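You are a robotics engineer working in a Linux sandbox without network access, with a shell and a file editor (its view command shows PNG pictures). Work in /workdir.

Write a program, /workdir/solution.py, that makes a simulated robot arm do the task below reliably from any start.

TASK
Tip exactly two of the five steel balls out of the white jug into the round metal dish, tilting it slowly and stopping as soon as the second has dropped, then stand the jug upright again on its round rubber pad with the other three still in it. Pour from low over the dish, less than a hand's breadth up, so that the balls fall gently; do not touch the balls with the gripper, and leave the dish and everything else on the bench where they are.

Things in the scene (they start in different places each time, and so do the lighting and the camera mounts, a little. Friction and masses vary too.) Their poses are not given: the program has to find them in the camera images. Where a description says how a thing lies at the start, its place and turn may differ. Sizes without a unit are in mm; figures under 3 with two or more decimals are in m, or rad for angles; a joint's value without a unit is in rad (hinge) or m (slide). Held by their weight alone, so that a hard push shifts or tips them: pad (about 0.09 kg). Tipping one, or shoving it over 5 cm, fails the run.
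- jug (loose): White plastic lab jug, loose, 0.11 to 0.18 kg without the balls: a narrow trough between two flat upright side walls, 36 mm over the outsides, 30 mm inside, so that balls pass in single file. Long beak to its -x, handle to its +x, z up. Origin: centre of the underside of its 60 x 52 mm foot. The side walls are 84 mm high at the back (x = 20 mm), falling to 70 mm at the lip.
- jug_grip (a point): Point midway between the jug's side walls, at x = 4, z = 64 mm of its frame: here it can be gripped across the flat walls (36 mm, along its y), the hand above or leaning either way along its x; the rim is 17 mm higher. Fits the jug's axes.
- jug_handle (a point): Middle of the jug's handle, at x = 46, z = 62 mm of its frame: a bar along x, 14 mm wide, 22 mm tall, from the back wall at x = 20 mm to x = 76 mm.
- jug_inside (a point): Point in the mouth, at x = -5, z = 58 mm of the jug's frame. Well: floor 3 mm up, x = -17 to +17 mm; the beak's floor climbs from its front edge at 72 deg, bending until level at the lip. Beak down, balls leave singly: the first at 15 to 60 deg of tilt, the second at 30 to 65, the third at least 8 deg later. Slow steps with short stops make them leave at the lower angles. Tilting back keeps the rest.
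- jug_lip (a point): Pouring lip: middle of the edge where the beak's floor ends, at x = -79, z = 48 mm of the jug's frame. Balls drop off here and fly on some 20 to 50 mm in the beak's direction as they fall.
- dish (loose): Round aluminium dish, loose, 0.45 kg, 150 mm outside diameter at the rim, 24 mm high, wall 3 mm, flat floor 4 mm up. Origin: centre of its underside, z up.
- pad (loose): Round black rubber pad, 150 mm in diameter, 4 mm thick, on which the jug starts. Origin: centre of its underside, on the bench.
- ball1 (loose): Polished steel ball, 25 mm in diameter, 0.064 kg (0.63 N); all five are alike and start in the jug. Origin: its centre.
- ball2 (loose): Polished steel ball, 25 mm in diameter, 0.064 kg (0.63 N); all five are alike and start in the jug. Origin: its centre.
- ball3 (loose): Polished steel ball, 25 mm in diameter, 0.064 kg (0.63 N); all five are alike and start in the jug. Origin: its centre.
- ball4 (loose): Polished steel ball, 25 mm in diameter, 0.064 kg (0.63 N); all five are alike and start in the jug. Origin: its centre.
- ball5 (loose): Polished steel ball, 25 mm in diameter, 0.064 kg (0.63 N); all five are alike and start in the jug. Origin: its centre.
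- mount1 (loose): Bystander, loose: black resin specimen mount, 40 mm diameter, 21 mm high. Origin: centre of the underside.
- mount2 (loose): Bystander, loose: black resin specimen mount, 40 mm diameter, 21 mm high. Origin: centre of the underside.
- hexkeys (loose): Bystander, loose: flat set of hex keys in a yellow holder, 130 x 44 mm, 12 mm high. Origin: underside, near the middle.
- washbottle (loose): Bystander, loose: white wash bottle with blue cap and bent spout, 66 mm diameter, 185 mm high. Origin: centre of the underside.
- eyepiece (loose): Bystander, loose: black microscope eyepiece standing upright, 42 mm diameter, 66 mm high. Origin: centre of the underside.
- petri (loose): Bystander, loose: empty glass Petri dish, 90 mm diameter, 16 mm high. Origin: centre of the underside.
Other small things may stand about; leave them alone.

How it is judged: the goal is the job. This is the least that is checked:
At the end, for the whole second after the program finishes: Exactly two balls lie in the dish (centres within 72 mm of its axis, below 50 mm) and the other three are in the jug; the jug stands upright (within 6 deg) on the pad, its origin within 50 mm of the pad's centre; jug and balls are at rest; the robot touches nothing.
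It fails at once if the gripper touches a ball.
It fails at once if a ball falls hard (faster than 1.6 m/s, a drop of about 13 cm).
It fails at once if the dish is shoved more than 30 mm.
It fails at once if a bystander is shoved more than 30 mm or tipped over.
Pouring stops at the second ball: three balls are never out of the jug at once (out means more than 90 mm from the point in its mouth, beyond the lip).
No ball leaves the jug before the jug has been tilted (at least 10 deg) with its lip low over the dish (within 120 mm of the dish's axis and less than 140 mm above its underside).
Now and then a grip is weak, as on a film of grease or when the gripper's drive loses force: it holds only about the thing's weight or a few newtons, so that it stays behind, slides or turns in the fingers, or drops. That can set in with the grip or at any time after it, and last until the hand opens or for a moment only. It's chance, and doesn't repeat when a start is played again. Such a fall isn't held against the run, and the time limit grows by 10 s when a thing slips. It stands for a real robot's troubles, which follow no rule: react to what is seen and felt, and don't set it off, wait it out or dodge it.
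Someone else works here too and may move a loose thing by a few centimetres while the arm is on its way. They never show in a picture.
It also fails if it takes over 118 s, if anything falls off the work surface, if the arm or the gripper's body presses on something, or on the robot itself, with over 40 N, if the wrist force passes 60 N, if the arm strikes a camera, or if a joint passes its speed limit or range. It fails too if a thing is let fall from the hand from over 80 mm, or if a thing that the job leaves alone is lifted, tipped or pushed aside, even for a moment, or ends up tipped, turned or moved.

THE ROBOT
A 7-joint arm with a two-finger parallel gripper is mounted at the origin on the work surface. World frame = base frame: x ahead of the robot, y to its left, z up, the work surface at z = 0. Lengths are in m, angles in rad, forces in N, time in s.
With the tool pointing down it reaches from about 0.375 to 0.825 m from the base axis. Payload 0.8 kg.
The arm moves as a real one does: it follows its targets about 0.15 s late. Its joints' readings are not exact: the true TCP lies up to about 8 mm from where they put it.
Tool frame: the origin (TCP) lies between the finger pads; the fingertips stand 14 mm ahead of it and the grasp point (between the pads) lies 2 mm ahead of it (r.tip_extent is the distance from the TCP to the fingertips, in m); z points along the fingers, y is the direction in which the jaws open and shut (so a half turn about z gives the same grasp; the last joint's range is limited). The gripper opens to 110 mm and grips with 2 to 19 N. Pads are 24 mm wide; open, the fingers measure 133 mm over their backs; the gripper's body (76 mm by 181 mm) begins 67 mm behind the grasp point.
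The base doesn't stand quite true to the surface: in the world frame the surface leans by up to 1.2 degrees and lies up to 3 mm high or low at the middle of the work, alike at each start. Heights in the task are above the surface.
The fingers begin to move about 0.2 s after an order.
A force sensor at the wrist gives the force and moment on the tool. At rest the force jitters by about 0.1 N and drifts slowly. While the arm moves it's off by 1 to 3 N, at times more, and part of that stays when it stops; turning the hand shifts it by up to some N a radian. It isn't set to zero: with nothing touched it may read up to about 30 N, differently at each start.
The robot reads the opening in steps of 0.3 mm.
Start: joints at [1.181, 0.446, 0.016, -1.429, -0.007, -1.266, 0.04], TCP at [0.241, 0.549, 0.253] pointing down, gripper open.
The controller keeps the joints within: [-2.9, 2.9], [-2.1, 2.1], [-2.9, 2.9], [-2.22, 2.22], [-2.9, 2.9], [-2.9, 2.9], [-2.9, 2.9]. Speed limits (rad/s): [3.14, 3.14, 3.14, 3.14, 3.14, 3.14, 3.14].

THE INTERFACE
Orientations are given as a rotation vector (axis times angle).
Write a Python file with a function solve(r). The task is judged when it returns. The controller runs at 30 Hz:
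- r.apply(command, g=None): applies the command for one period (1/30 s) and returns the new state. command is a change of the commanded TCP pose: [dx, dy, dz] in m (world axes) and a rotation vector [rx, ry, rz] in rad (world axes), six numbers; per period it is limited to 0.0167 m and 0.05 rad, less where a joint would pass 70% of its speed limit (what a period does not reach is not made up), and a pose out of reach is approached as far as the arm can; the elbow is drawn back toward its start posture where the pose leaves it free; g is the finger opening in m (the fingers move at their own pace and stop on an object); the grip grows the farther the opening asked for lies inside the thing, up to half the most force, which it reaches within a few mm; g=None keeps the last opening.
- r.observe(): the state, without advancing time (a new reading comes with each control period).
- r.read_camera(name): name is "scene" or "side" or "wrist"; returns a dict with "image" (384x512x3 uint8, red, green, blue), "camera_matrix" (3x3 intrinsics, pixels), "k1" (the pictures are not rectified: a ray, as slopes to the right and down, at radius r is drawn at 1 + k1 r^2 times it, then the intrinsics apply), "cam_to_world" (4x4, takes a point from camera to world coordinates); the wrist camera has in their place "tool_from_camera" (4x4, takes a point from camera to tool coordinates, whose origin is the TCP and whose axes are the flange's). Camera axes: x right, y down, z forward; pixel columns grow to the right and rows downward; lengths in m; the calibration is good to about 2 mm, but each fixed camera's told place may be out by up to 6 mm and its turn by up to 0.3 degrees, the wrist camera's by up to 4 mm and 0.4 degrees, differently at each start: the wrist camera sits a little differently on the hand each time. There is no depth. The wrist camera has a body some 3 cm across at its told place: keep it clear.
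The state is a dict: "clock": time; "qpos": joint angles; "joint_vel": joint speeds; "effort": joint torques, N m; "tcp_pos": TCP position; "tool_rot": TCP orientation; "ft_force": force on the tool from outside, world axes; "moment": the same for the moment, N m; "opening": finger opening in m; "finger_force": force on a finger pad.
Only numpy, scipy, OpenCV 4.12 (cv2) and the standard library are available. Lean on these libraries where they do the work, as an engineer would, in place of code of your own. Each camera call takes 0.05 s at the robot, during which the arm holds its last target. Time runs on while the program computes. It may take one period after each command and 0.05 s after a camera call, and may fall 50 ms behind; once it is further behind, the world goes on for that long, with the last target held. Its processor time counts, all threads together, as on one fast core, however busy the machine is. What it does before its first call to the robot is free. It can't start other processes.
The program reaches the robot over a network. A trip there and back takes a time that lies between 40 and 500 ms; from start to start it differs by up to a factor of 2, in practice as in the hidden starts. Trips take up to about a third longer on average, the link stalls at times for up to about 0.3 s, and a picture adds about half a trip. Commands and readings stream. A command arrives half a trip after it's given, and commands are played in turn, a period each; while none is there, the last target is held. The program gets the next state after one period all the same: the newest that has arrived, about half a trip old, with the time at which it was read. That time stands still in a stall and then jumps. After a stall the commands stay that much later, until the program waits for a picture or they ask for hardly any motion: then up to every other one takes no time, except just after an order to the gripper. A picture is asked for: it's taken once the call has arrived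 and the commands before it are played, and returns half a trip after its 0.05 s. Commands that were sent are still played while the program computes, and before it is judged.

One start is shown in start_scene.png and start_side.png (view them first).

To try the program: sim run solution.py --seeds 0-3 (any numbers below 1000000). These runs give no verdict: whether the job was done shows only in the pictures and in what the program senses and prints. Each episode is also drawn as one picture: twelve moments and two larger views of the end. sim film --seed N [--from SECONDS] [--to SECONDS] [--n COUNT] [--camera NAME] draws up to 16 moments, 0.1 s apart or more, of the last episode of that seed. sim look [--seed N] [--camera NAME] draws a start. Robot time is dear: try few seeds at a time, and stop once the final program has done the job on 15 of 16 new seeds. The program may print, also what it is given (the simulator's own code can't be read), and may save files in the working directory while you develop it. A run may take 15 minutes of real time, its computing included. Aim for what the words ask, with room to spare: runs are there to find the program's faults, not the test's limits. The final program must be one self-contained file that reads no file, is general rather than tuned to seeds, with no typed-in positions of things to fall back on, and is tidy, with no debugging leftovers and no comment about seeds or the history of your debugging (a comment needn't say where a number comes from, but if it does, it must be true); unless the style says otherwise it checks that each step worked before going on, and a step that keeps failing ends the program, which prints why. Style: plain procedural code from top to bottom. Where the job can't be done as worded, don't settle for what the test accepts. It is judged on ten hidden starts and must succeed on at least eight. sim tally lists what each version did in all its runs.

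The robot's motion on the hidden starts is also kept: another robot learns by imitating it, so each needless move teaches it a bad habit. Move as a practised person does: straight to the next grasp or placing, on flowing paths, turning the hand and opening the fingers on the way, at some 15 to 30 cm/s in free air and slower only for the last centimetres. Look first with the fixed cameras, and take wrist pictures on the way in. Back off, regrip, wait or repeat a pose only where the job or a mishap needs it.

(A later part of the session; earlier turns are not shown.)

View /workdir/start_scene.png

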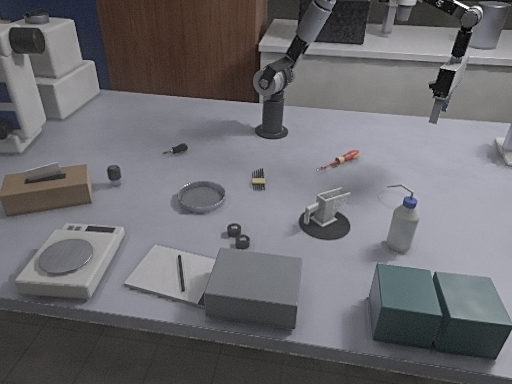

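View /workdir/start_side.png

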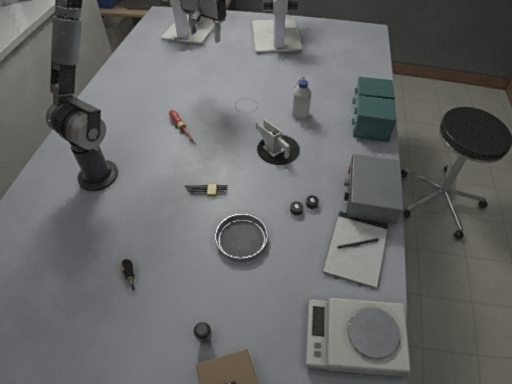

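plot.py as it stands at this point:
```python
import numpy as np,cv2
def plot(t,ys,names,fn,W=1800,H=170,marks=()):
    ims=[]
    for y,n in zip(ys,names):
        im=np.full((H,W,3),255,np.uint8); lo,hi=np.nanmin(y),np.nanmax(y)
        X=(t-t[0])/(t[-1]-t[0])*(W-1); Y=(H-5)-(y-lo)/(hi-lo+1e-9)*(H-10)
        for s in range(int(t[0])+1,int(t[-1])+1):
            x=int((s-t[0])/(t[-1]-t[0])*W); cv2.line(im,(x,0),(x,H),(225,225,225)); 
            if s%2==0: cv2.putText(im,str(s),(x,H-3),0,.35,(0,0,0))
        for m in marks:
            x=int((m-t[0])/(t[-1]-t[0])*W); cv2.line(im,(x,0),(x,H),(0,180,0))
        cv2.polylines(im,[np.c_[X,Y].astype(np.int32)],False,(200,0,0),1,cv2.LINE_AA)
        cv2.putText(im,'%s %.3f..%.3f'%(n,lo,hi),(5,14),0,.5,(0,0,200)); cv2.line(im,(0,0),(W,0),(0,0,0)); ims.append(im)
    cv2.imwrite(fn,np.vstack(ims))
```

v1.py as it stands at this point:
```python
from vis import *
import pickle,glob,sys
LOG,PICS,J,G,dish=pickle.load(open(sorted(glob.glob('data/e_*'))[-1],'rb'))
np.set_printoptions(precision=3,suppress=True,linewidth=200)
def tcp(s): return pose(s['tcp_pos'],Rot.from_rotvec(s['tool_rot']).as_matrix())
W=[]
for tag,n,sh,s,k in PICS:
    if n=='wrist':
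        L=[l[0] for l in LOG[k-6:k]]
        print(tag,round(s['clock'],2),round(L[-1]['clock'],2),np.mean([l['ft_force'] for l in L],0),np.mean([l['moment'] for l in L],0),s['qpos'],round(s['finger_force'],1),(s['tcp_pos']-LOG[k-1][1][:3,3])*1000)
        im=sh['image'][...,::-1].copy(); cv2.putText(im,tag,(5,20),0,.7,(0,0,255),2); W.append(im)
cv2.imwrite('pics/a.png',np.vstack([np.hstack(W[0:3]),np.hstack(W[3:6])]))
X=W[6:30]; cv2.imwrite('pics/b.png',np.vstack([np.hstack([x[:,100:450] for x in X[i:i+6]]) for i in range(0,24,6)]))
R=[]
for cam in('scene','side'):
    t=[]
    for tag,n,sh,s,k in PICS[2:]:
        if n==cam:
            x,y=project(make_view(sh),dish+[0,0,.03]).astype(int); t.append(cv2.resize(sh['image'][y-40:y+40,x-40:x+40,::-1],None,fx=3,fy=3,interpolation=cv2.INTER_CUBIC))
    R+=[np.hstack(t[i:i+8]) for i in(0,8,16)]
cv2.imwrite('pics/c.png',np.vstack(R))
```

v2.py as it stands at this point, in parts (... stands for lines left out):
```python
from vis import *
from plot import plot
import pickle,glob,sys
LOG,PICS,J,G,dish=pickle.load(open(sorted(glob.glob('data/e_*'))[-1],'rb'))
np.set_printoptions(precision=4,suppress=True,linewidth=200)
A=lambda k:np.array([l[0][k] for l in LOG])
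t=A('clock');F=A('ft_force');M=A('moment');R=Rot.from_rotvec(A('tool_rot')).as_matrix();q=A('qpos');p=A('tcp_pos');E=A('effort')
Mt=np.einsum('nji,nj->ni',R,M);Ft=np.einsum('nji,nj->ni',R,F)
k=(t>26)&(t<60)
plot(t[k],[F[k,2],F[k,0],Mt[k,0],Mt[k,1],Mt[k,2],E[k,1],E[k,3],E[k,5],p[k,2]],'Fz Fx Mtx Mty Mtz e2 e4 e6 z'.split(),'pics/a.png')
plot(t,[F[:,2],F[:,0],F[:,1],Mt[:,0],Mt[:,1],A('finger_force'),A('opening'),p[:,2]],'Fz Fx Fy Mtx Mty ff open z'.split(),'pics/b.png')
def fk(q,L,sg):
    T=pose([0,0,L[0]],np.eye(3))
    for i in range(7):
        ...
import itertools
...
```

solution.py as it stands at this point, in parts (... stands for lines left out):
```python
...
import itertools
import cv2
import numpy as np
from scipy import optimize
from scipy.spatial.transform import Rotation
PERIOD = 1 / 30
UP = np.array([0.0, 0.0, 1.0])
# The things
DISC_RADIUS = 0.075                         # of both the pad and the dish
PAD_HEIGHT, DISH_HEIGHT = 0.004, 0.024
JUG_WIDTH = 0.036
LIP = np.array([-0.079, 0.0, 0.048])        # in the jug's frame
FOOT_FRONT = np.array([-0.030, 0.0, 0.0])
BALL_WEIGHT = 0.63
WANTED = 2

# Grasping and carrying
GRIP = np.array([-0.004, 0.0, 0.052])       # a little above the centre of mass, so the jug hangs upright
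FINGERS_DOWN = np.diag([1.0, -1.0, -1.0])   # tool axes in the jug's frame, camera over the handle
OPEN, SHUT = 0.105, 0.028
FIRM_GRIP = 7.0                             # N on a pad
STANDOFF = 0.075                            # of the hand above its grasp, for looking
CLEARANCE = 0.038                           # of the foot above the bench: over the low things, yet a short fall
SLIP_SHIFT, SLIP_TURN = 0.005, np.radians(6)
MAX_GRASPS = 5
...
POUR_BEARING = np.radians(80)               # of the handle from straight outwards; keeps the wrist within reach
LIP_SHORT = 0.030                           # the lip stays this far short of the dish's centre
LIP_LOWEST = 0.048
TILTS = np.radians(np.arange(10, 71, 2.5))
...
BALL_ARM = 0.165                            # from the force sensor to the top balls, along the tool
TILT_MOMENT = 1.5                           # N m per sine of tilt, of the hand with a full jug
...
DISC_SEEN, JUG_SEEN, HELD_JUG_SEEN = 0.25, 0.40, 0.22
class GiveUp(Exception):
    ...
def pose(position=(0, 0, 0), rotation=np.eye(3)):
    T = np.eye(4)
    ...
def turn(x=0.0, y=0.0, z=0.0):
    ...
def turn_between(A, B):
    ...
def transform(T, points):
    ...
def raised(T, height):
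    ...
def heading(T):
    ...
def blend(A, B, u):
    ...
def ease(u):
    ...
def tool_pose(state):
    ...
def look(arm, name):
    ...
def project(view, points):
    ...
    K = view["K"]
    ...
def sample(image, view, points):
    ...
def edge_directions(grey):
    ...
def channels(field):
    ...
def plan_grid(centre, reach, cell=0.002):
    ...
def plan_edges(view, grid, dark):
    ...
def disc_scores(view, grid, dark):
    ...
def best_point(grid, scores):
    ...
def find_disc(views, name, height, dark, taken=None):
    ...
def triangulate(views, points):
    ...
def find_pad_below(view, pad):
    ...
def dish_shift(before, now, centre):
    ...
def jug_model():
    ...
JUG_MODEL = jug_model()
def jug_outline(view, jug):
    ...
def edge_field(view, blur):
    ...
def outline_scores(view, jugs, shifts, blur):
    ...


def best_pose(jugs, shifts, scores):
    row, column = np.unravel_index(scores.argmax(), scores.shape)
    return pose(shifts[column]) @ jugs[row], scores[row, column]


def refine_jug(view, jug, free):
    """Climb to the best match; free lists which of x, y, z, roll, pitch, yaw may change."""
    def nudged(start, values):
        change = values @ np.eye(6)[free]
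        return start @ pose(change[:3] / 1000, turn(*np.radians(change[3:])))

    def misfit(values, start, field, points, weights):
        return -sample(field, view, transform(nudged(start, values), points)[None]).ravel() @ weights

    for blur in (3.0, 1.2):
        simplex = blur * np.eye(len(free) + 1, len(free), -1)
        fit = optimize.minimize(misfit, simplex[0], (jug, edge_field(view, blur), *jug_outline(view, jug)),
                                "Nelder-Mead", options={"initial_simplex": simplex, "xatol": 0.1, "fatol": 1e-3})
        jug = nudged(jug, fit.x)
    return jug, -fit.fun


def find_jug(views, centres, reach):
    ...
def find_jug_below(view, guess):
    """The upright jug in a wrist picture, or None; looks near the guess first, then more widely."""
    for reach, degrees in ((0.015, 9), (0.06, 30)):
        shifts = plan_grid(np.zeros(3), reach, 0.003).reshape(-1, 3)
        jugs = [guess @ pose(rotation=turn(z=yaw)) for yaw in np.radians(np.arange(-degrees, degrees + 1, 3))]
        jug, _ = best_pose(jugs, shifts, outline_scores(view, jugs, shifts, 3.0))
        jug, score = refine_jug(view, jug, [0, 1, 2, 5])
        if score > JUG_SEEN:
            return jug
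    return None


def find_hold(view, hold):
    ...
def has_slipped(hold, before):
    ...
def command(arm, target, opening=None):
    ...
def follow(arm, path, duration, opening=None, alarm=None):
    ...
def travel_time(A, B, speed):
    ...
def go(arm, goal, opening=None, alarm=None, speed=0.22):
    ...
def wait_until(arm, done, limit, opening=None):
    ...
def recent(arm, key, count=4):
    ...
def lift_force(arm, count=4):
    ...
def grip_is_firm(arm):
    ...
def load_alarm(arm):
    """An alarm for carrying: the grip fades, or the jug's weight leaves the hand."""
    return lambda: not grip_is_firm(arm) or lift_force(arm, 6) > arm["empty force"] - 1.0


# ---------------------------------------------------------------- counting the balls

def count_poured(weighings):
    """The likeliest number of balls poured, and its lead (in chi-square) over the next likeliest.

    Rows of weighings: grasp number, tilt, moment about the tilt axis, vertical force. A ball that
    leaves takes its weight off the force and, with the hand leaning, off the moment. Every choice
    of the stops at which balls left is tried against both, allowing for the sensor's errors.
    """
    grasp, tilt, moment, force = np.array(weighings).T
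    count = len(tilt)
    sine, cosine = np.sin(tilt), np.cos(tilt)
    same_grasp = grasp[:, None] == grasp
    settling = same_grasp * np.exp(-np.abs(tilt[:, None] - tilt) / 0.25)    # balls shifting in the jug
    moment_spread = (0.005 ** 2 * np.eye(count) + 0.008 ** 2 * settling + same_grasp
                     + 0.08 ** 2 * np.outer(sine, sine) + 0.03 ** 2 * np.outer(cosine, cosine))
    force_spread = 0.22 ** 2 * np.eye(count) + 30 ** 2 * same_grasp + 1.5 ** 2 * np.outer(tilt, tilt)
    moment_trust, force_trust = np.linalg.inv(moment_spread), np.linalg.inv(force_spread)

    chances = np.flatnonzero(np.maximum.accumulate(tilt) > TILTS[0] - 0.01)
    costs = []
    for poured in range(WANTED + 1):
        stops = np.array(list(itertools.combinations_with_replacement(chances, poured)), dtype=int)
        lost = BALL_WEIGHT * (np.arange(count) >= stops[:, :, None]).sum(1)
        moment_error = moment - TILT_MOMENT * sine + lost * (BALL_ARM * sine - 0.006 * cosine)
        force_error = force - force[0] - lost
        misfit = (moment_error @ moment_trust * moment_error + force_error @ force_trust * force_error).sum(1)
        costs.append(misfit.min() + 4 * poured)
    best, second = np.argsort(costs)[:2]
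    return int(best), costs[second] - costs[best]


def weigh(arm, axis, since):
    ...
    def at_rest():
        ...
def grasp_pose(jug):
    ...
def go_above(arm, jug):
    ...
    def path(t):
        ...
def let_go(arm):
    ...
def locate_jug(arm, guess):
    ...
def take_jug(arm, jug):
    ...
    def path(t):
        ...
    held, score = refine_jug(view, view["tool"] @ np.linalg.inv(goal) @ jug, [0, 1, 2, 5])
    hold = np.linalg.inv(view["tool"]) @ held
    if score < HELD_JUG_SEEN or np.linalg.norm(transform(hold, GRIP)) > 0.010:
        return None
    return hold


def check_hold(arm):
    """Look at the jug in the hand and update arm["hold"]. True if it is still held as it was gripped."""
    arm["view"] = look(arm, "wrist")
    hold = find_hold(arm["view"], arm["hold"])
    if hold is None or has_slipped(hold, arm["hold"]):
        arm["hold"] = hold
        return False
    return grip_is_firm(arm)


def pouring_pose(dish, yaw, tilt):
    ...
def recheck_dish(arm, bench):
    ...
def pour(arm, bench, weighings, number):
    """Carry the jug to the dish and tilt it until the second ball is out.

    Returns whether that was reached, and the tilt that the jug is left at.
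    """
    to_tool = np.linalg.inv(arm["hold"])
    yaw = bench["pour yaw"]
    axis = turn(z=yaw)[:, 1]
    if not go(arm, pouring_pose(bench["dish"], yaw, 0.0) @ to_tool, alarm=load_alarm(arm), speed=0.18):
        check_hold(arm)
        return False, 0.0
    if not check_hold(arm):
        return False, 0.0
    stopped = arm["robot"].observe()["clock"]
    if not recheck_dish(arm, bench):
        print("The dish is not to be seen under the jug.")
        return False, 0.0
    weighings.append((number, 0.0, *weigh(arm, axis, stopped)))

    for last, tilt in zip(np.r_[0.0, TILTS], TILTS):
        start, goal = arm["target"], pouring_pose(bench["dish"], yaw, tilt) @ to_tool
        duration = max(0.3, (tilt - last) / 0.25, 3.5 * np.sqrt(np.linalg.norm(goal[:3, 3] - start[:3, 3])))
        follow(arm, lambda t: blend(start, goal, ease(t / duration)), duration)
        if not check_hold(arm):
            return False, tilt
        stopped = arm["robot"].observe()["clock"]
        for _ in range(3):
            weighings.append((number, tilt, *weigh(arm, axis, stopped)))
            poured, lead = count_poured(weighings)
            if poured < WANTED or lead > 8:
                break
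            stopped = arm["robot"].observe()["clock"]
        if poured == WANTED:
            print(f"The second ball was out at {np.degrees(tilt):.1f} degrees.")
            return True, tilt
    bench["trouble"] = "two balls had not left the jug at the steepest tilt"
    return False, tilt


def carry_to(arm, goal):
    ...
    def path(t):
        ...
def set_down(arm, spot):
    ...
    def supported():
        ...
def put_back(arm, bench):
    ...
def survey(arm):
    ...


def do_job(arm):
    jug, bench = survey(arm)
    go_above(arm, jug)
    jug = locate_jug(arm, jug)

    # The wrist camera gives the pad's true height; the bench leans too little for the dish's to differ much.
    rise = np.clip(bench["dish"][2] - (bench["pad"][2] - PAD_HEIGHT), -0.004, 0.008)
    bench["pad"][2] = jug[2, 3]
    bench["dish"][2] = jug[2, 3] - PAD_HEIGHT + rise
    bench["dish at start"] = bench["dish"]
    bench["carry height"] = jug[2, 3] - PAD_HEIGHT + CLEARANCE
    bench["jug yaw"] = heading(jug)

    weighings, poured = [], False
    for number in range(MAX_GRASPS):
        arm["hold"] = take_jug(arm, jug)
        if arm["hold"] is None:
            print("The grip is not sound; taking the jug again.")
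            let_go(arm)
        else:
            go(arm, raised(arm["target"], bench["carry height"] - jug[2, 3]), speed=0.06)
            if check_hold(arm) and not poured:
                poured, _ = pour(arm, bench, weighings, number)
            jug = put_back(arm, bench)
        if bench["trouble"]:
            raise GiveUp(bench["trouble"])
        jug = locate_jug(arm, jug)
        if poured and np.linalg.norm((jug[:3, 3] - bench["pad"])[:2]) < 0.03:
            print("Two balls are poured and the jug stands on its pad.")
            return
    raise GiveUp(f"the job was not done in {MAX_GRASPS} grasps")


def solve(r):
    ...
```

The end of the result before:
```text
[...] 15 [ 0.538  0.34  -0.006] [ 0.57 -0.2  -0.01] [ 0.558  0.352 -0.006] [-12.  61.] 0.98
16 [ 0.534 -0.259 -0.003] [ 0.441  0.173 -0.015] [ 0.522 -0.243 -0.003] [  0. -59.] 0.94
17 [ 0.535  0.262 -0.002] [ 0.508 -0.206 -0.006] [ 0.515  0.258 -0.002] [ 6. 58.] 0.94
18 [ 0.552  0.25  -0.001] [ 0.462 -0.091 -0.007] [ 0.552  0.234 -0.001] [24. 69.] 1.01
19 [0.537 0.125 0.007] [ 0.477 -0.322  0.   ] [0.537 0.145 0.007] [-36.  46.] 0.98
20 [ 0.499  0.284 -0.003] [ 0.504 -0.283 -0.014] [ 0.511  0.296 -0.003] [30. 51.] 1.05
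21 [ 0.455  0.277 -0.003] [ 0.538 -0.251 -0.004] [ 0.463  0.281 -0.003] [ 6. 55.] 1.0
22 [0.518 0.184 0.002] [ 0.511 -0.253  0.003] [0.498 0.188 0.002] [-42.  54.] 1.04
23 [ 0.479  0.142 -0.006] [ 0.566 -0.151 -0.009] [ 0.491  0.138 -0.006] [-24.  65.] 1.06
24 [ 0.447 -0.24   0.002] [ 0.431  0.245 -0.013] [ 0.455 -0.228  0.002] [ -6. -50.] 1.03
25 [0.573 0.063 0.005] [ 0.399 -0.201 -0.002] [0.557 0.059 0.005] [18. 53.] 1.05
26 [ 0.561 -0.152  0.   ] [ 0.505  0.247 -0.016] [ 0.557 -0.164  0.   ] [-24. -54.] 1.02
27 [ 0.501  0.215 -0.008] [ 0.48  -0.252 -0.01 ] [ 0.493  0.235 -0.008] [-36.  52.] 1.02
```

```bash
cd /workdir; python3 - <<'E'
s=open('solution.py').read()
s=s.replace('''    # The wrist camera gives the pad's true height; the bench leans too little for the dish's to differ much.
    rise = np.clip(bench["dish"][2] - (bench["pad"][2] - PAD_HEIGHT), -0.004, 0.008)
''','''    # Heights are taken from the wrist camera, which sees the pad far better than the fixed ones.
    rise = BENCH_SLOPE @ (bench["dish"] - bench["pad"])[:2]
''').replace('''WANTED = 2
''','''WANTED = 2
BENCH_SLOPE = np.array([0.0, -0.012])       # the bench's rise along the robot's x and y
''')
open('solution.py','w').write(s)
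E
cat solution.py wrap.py > dev.py; time sim run dev.py --seeds 0-2
cat > an.py <<'E'
from solution import *
from plot import plot
import pickle,glob,sys
np.set_printoptions(precision=3,suppress=True,linewidth=220)
def load(f): return pickle.load(open(f,'rb'))
def view_of(p):
    class R:
        def read_camera(s,n): return p[1]
        def observe(s): return p[2]
    return look({'robot':R()},p[0])
def draw(p,jug,sc=1):
    v=view_of(p); P,_=jug_outline(v,jug); im=cv2.resize(p[1]['image'][...,::-1],None,fx=sc,fy=sc,interpolation=cv2.INTER_CUBIC)
    for u in (project(v,transform(jug,P))+.5)*sc-.5: cv2.circle(im,tuple(np.round(u).astype(int).tolist()),1 if sc>1 else 0,(0,0,255),-1)
    return im
def summary(f):
    log,pics,calls=load(f); print('==',f)
    for n,t,k,o in calls:
        if n=='refine_jug': print('%6.2f'%t,k,'fit grip in tool',transform(o[0],GRIP)*1000,Rotation.from_matrix(FINGERS_DOWN@o[0][:3,:3]).as_rotvec(degrees=True),'world',o[1][:3,3],'%.2f'%o[2])
        elif n=='count_poured': w=o[0][-1]; print('%6.2f'%t,'    weigh %.1f M-%.3f F%.2f'%(np.degrees(w[1]),w[2]-TILT_MOMENT*np.sin(w[1])-o[0][0][2],w[3]-o[0][0][3]),o[1][0],round(o[1][1],1))
        elif n in('follow','check_hold'):
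            if not o: print('%6.2f'%t,n,o)
        elif n!='find_jug': print('%6.2f'%t,n,o)
if __name__=='__main__':
    fs=sorted(glob.glob('data/r_*'))
    for a in sys.argv[1:]: summary(fs[int(a)] if len(a)<4 else a)
E
python3 an.py 0 1 2
```

```text
seed 0: ran (61.38 s, 0.79 s of it while the program computed)
  peaks (forces smoothed over 0.04 s; joint_speed as a share of its limit): {'wrist_N': 18.39, 'joint_speed': 0.51}
  printed:
    The second ball was out at 42.5 degrees.
    Two balls are poured and the jug stands on its pad.
    data/r_1799222055401.pkl
seed 1: ran (37.13 s, 1.58 s of it while the program computed)
  peaks (forces smoothed over 0.04 s; joint_speed as a share of its limit): {'wrist_N': 13.46, 'joint_speed': 0.45}
  printed:
    The second ball was out at 35.0 degrees.
    Two balls are poured and the jug stands on its pad.
    data/r_1799222019043.pkl
seed 2: ran (37.27 s, 2.26 s of it while the program computed)
  peaks (forces smoothed over 0.04 s; joint_speed as a share of its limit): {'wrist_N': 9.96, 'joint_speed': 0.58}
  printed:
    The second ball was out at 37.5 degrees.
    Two balls are poured and the jug stands on its pad.
    data/r_1799222025352.pkl
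seed 0 drawn, picture: /workdir/pics/film_32_0.png
seed 1 drawn, picture: /workdir/pics/film_32_1.png
seed 2 drawn, picture: /workdir/pics/film_32_2.png
3 run
== data/r_1799222019043.pkl
  1.08 triangulate [ 0.64  -0.112  0.012]
  1.08 triangulate [0.457 0.109 0.015]
  5.83 2 fit grip in tool [-0.395 -7.111 62.425] [-0.015  0.07   0.728] world [ 0.647 -0.12   0.012] 0.67
  8.09 3 fit grip in tool [-0.89  -3.158  0.386] [-0.    -0.     0.504] world [ 0.646 -0.116  0.012] 0.40
  9.22 4 fit grip in tool [-1.578 -3.152  1.527] [ 0.001 -0.19   0.504] world [ 0.644 -0.117  0.044] 0.39
 11.64 5 fit grip in tool [-1.971 -3.148 -0.1  ] [-0.006  1.446  0.504] world [0.501 0.011 0.045] 0.35
 12.12 dish_shift (array([0.002, 0.002, 0.   ]), np.float32(0.80734235))
 13.56 7 fit grip in tool [-1.788 -3.15   0.089] [-0.006  1.438  0.504] world [0.505 0.008 0.049] 0.34
 14.31     weigh 10.0 M-0.025 F0.19 0 7.9
 15.21 8 fit grip in tool [-1.793 -3.15  -0.009] [-0.007  1.589  0.504] world [0.505 0.006 0.05 ] 0.34
 15.58     weigh 12.5 M-0.023 F-0.19 0 8.8
 16.44 9 fit grip in tool [-1.814 -3.15  -0.095] [-0.007  1.625  0.504] world [0.506 0.005 0.052] 0.33
 16.81     weigh 15.0 M-0.030 F0.01 0 9.2
 17.65 10 fit grip in tool [-1.846 -3.149 -0.195] [-0.008  1.753  0.504] world [0.506 0.004 0.053] 0.33
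 18.02     weigh 17.5 M-0.033 F-0.14 0 9.1
 18.75 11 fit grip in tool [-1.764 -3.15   0.241] [-0.005  1.035  0.504] world [0.507 0.003 0.053] 0.31
 18.90 11 fit grip in tool [-1.764 -3.15   0.241] [-0.005  1.035  0.504] world [0.507 0.003 0.053] 0.31
 19.30     weigh 20.0 M-0.035 F-0.16 0 9.1
 20.06 12 fit grip in tool [-1.611 -3.151  0.34 ] [-0.003  0.681  0.504] world [0.507 0.002 0.054] 0.29
 20.20 12 fit grip in tool [-1.611 -3.151  0.34 ] [-0.003  0.681  0.504] world [0.507 0.002 0.054] 0.29
 20.57     weigh 22.5 M-0.037 F-0.29 0 8.6
 21.48 13 fit grip in tool [-1.677 -3.151 -0.073] [-0.01   2.212  0.504] world [0.507 0.002 0.055] 0.27
 21.54 13 fit grip in tool [-1.677 -3.151 -0.073] [-0.01   2.212  0.504] world [0.507 0.002 0.055] 0.27
 21.93     weigh 25.0 M-0.040 F0.12 0 10.3
 22.68 14 fit grip in tool [-1.666 -3.151  0.327] [-0.002  0.451  0.504] world [0.507 0.    0.057] 0.25
 22.82 14 fit grip in tool [-1.666 -3.151  0.327] [-0.002  0.451  0.504] world [0.507 0.    0.057] 0.25
 23.15     weigh 27.5 M-0.047 F0.15 0 12.1
 23.99 15 fit grip in tool [-1.417 -3.153  0.786] [-0.001  0.258  0.504] world [ 0.508 -0.     0.058] 0.24
 24.10 15 fit grip in tool [-1.417 -3.153  0.786] [-0.001  0.258  0.504] world [ 0.508 -0.     0.058] 0.24
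 24.49     weigh 30.0 M-0.054 F-0.13 0 12.3
 25.36 16 fit grip in tool [-2.038 -3.148  0.136] [-0.006  1.459  0.504] world [0.507 0.001 0.058] 0.24
 25.43 16 fit grip in tool [-2.038 -3.148  0.136] [-0.006  1.459  0.504] world [0.507 0.001 0.058] 0.24
 25.77     weigh 32.5 M-0.055 F-0.14 0 12.3
 26.48 17 fit grip in tool [-1.711 -3.151  0.328] [-0.003  0.715  0.504] world [0.507 0.    0.059] 0.24
 26.58 17 fit grip in tool [-1.711 -3.151  0.328] [-0.003  0.715  0.504] world [0.507 0.    0.059] 0.24
 27.62     weigh 35.0 M--0.062 F0.85 2 59.1
 30.78 18 fit grip in tool [-1.791 -3.15   1.708] [ 0.002 -0.527  0.504] world [ 0.639 -0.111  0.046] 0.39
 30.78 find_pad_below [ 0.646 -0.104  0.012]
 32.43 set_down None
 34.01 let_go None
 34.64 19 fit grip in tool [-2.141 -5.408 68.811] [-0.014  0.034 -0.153] world [ 0.645 -0.101  0.016] 0.67
== data/r_1799222025352.pkl
  0.97 triangulate [0.555 0.147 0.006]
  0.97 triangulate [ 0.394 -0.247  0.019]
  4.61 2 fit grip in tool [-7.048  0.13  72.606] [ 0.006  0.051 -2.218] world [0.542 0.161 0.006] 0.64
  7.09 3 fit grip in tool [-0.394  0.09   0.082] [0.    0.    0.277] world [0.542 0.161 0.006] 0.40
  8.19 4 fit grip in tool [-0.25   0.089 -0.35 ] [-0.001  0.336  0.277] world [0.542 0.161 0.041] 0.39
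 10.99 5 fit grip in tool [-0.49   0.09   0.363] [-0.     0.1    0.277] world [ 0.467 -0.166  0.046] 0.31
 11.10 5 fit grip in tool [-0.49   0.09   0.363] [-0.     0.1    0.277] world [ 0.467 -0.166  0.046] 0.31
 11.66 dish_shift (array([0.002, 0.002, 0.   ]), np.float32(0.2815169))
 12.18 dish_shift (array([0.002, 0.002, 0.   ]), np.float32(0.65082073))
 13.53 8 fit grip in tool [-0.66   0.091  0.657] [-0.     0.115  0.277] world [ 0.475 -0.161  0.05 ] 0.31
 13.66 8 fit grip in tool [-0.66   0.091  0.657] [-0.     0.115  0.277] world [ 0.475 -0.161  0.05 ] 0.31
 14.10     weigh 10.0 M--0.026 F-0.37 0 7.5
 14.88 9 fit grip in tool [-0.648  0.091  0.795] [-0.001  0.514  0.277] world [ 0.475 -0.159  0.051] 0.30
 15.00 9 fit grip in tool [-0.648  0.091  0.795] [-0.001  0.514  0.277] world [ 0.475 -0.159  0.051] 0.30
 15.36     weigh 12.5 M--0.029 F-0.19 0 7.4
 16.12 10 fit grip in tool [-0.684  0.091  0.829] [-0.001  0.527  0.277] world [ 0.475 -0.158  0.052] 0.30
 16.22 10 fit grip in tool [-0.684  0.091  0.829] [-0.001  0.527  0.277] world [ 0.475 -0.158  0.052] 0.30
 16.58     weigh 15.0 M--0.036 F-0.09 0 7.3
 17.43 11 fit grip in tool [-0.857  0.092  0.712] [-0.     0.166  0.277] world [ 0.476 -0.157  0.054] 0.29
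 17.52 11 fit grip in tool [-0.857  0.092  0.712] [-0.     0.166  0.277] world [ 0.476 -0.157  0.054] 0.29
 17.92     weigh 17.5 M--0.041 F-0.34 0 7.1
 18.68 12 fit grip in tool [-0.827  0.092  0.865] [-0.     0.202  0.277] world [ 0.477 -0.157  0.055] 0.29
 18.73 12 fit grip in tool [-3.534  0.105 11.522] [ 0.003 -1.338  0.277] world [ 0.478 -0.155  0.045] 0.27
 19.21     weigh 20.0 M--0.037 F-0.21 0 8.2
 20.10 13 fit grip in tool [-0.668  0.091  1.59 ] [-0.001  0.6    0.277] world [ 0.477 -0.156  0.055] 0.31
 20.18 13 fit grip in tool [-0.658  0.091  1.536] [-0.001  0.597  0.277] world [ 0.477 -0.156  0.055] 0.31
 20.54     weigh 22.5 M--0.054 F-0.48 0 7.0
 21.31 14 fit grip in tool [-0.656  0.091  1.652] [-0.001  0.582  0.277] world [ 0.477 -0.155  0.056] 0.30
 21.43 14 fit grip in tool [-0.652  0.091  1.572] [-0.001  0.602  0.277] world [ 0.477 -0.155  0.056] 0.30
 21.74     weigh 25.0 M--0.054 F-0.13 0 8.5
 22.48 15 fit grip in tool [-0.615  0.091  1.833] [-0.001  0.345  0.277] world [ 0.478 -0.155  0.057] 0.31
 22.62 15 fit grip in tool [-0.589  0.091  1.785] [-0.001  0.286  0.277] world [ 0.478 -0.155  0.057] 0.31
 22.95     weigh 27.5 M--0.060 F-0.20 0 9.2
 23.82 16 fit grip in tool [-0.774  0.092  1.756] [-0.001  0.595  0.277] world [ 0.478 -0.155  0.058] 0.31
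 23.99 16 fit grip in tool [-0.75   0.092  1.733] [-0.001  0.536  0.277] world [ 0.478 -0.155  0.058] 0.31
 24.38     weigh 30.0 M--0.051 F0.20 0 12.4
 25.06 17 fit grip in tool [-0.73   0.091  1.796] [-0.001  0.535  0.277] world [ 0.478 -0.155  0.059] 0.31
 25.21 17 fit grip in tool [-0.713  0.091  1.826] [-0.001  0.51   0.277] world [ 0.478 -0.155  0.059] 0.31
 25.60     weigh 32.5 M--0.063 F-0.49 0 11.1
 26.37 18 fit grip in tool [-1.022  0.093  1.424] [ 0.    -0.01   0.277] world [ 0.478 -0.155  0.061] 0.31
 26.37 18 fit grip in tool [-0.751  0.092  1.761] [-0.002  0.639  0.277] world [ 0.478 -0.155  0.06 ] 0.31
 26.72     weigh 35.0 M--0.076 F-0.40 0 10.4
 27.43 19 fit grip in tool [-0.905  0.092  0.511] [ 0.    -0.058  0.277] world [ 0.478 -0.155  0.064] 0.31
 27.56 19 fit grip in tool [-0.905  0.092  0.511] [ 0.    -0.058  0.277] world [ 0.478 -0.155  0.064] 0.31
 27.93     weigh 37.5 M--0.203 F1.23 2 77.4
 31.61 20 fit grip in tool [-0.638  0.091  0.025] [ 0.001 -0.348  0.277] world [0.553 0.148 0.039] 0.37
 31.61 find_pad_below [0.549 0.155 0.006]
 33.02 set_down None
 34.46 let_go None
 34.96 21 fit grip in tool [ 0.248 -1.232 68.518] [ 0.059  0.058 -0.154] world [0.55  0.155 0.012] 0.66
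== data/r_1799222055401.pkl
  1.08 triangulate [0.589 0.099 0.008]
  1.08 triangulate [ 0.436 -0.226  0.012]
  5.33 2 fit grip in tool [-6.332 -7.385 74.871] [ 0.096  0.073 -1.378] world [0.602 0.124 0.008] 0.67
  7.84 3 fit grip in tool [0.825 0.209 0.097] [-0.    -0.    -0.297] world [0.601 0.123 0.009] 0.42
  8.88 4 fit grip in tool [ 0.882  0.21  -0.86 ] [ 0.001  0.578 -0.297] world [0.601 0.124 0.043] 0.43
 12.43 5 fit grip in tool [0.773 0.209 4.747] [ 0.001  0.539 -0.297] world [ 0.502 -0.14   0.043] 0.36
 12.90 dish_shift (array([0.002, 0.002, 0.   ]), np.float32(0.32164276))
 13.39 dish_shift (array([0.002, 0.002, 0.   ]), np.float32(0.72492254))
 14.83 8 fit grip in tool [0.981 0.21  4.551] [ 0.002  0.947 -0.297] world [ 0.51  -0.132  0.047] 0.35
 15.22     weigh 10.0 M-0.074 F-0.12 0 14.9
 15.97 9 fit grip in tool [0.961 0.21  5.027] [ 0.002  0.706 -0.297] world [ 0.51  -0.13   0.048] 0.36
 16.33     weigh 12.5 M-0.083 F-0.04 0 13.8
 17.10 10 fit grip in tool [0.97  0.21  4.888] [ 0.002  0.81  -0.297] world [ 0.51  -0.13   0.049] 0.35
 17.45     weigh 15.0 M-0.097 F0.02 0 16.0
 18.22 11 fit grip in tool [0.872 0.21  5.186] [ 0.002  0.712 -0.297] world [ 0.512 -0.128  0.051] 0.34
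 18.22 check_hold False
 22.15 12 fit grip in tool [0.718 0.209 4.323] [ 0.001  0.402 -0.297] world [0.587 0.1   0.042] 0.41
 22.15 find_pad_below [0.593 0.109 0.008]
 23.55 set_down None
 25.12 let_go None
 25.74 13 fit grip in tool [-0.012 -0.21  74.443] [0.066 0.788 0.359] world [0.593 0.109 0.013] 0.68
 28.32 14 fit grip in tool [ 0.451 -0.019  5.01 ] [-0.     0.    -0.862] world [0.593 0.109 0.008] 0.40
 29.53 15 fit grip in tool [ 0.729 -0.015  8.294] [-0.    -0.024 -0.862] world [0.592 0.109 0.034] 0.41
 33.09 16 fit grip in tool [ 1.635 -0.001  5.087] [ 0.01   1.323 -0.862] world [ 0.503 -0.137  0.047] 0.35
 33.48 dish_shift (array([0.002, 0.002, 0.   ]), np.float32(0.31462672))
 33.95 dish_shift (array([0.002, 0.002, 0.   ]), np.float32(0.77257603))
 35.47 19 fit grip in tool [1.756 0.001 5.281] [ 0.01   1.309 -0.862] world [ 0.511 -0.132  0.052] 0.35
 35.83     weigh 10.0 M-0.084 F-0.08 0 12.0
 36.61 20 fit grip in tool [ 0.157 -0.023  5.02 ] [ 0.03   3.943 -0.861] world [ 0.508 -0.133  0.052] 0.35
 36.99     weigh 12.5 M-0.081 F0.17 0 3.1
 37.83 21 fit grip in tool [ 0.092 -0.024  5.234] [ 0.029  3.877 -0.861] world [ 0.509 -0.134  0.054] 0.34
 38.19     weigh 15.0 M-0.107 F0.08 0 8.7
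 39.06 22 fit grip in tool [ 0.336 -0.021  5.294] [ 0.026  3.451 -0.861] world [ 0.51  -0.131  0.055] 0.34
 39.39     weigh 17.5 M-0.108 F0.09 0 7.8
 40.18 23 fit grip in tool [ 1.588 -0.002  6.21 ] [ 0.008  1.064 -0.862] world [ 0.512 -0.128  0.056] 0.33
 40.55     weigh 20.0 M-0.131 F0.12 0 9.6
 41.27 24 fit grip in tool [ 1.118 -0.009  7.118] [ 0.01   1.292 -0.862] world [ 0.512 -0.128  0.056] 0.33
 41.65     weigh 22.5 M-0.146 F-0.06 0 10.9
 42.46 25 fit grip in tool [ 1.029 -0.01   7.205] [ 0.01   1.36  -0.862] world [ 0.513 -0.127  0.057] 0.33
 42.78     weigh 25.0 M-0.164 F0.28 0 12.9
 43.62 26 fit grip in tool [ 0.88  -0.012  7.459] [ 0.012  1.562 -0.862] world [ 0.513 -0.127  0.058] 0.32
 44.01     weigh 27.5 M-0.184 F0.32 0 15.2
 44.90 27 fit grip in tool [ 0.871 -0.013  7.426] [ 0.012  1.537 -0.862] world [ 0.513 -0.126  0.059] 0.33
 45.23     weigh 30.0 M-0.209 F0.13 0 17.5
 46.08 28 fit grip in tool [ 0.8   -0.014  7.763] [ 0.011  1.452 -0.862] world [ 0.513 -0.126  0.06 ] 0.33
 46.41     weigh 32.5 M-0.220 F0.22 0 18.6
 47.21 29 fit grip in tool [ 0.826 -0.013  8.456] [ 0.01   1.315 -0.862] world [ 0.513 -0.126  0.06 ] 0.34
 47.58     weigh 35.0 M-0.226 F0.54 0 19.4
 48.48 30 fit grip in tool [ 0.756 -0.014  8.449] [ 0.01   1.331 -0.862] world [ 0.513 -0.126  0.063] 0.34
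 48.85     weigh 37.5 M-0.243 F0.32 0 19.8
 49.64 31 fit grip in tool [ 0.805 -0.014  7.752] [ 0.011  1.501 -0.862] world [ 0.513 -0.128  0.067] 0.35
 50.04     weigh 40.0 M-0.260 F0.33 0 20.5
 50.73 32 fit grip in tool [ 0.792 -0.014  7.658] [ 0.012  1.597 -0.862] world [ 0.512 -0.128  0.071] 0.35
 51.66     weigh 42.5 M-0.043 F2.12 2 287.8
 55.82 33 fit grip in tool [ 0.437 -0.019  8.849] [ 0.003  0.358 -0.862] world [0.591 0.11  0.036] 0.40
 55.82 find_pad_below [0.593 0.109 0.008]
 57.04 set_down None
 58.43 let_go None
 59.01 34 fit grip in tool [ 0.413  0.021 74.348] [0.071 0.074 0.255] world [0.593 0.109 0.013] 0.68

real	1m30.726s
user	0m0.036s
sys	0m0.008s
```

View /workdir/pics/film_32_0.png

```bash
cd /workdir; cat > v4.py <<'E'
from an import *
fs=sorted(glob.glob('data/r_*'))
rows=[]
for f,ks in zip(fs,[(2,3,14,17),(2,3,12,19),(13,14,26,32)]):
    log,pics,calls=load(f); fit={k:o[1] for n,t,k,o in calls[::-1] if n=='refine_jug'}
    rows.append(np.hstack([draw(pics[k],fit[k],2)[:,350:850] for k in ks]))
cv2.imwrite('pics/a.png',np.vstack(rows[::2]))
log,pics,calls=load(fs[2])
A=lambda k:np.array([l[0][k] for l in log]); t=A('clock'); R=Rotation.from_rotvec(A('tool_rot')).as_matrix(); Mt=np.einsum('nji,nj->ni',R,A('moment'))
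k=(t>44)&(t<60)
plot(t[k],[A('ft_force')[k,2],-Mt[k,1],np.degrees(np.arccos(-R[k,2,2])),A('tcp_pos')[k,2],A('opening')[k]],['Fz','M','tilt','z','op'],'pics/b.png')
E
python3 v4.py; cat > ends.py <<'E'
from an import *
fs=sorted(glob.glob('data/r_*'))[int(sys.argv[1]):]
T=[]
for f in fs:
    log,pics,calls=load(f); d=[o for n,t,k,o in calls if n=='triangulate'][1]
    t=[]
    for p in pics[-2:]:
        x,y=project(view_of(p),d).astype(int); t.append(cv2.resize(p[1]['image'][y-32:y+32,x-40:x+40,::-1],None,fx=4,fy=4,interpolation=cv2.INTER_CUBIC))
    t=np.hstack(t); cv2.putText(t,f[-10:-4],(5,20),0,.6,(0,0,255),2); T.append(t)
while len(T)%3: T.append(T[0]*0)
cv2.imwrite('pics/c.png',np.vstack([np.hstack(T[i:i+3]) for i in range(0,len(T),3)]))
E
python3 ends.py 0
```

View /workdir/pics/a.png

View /workdir/pics/b.png

View /workdir/pics/c.png

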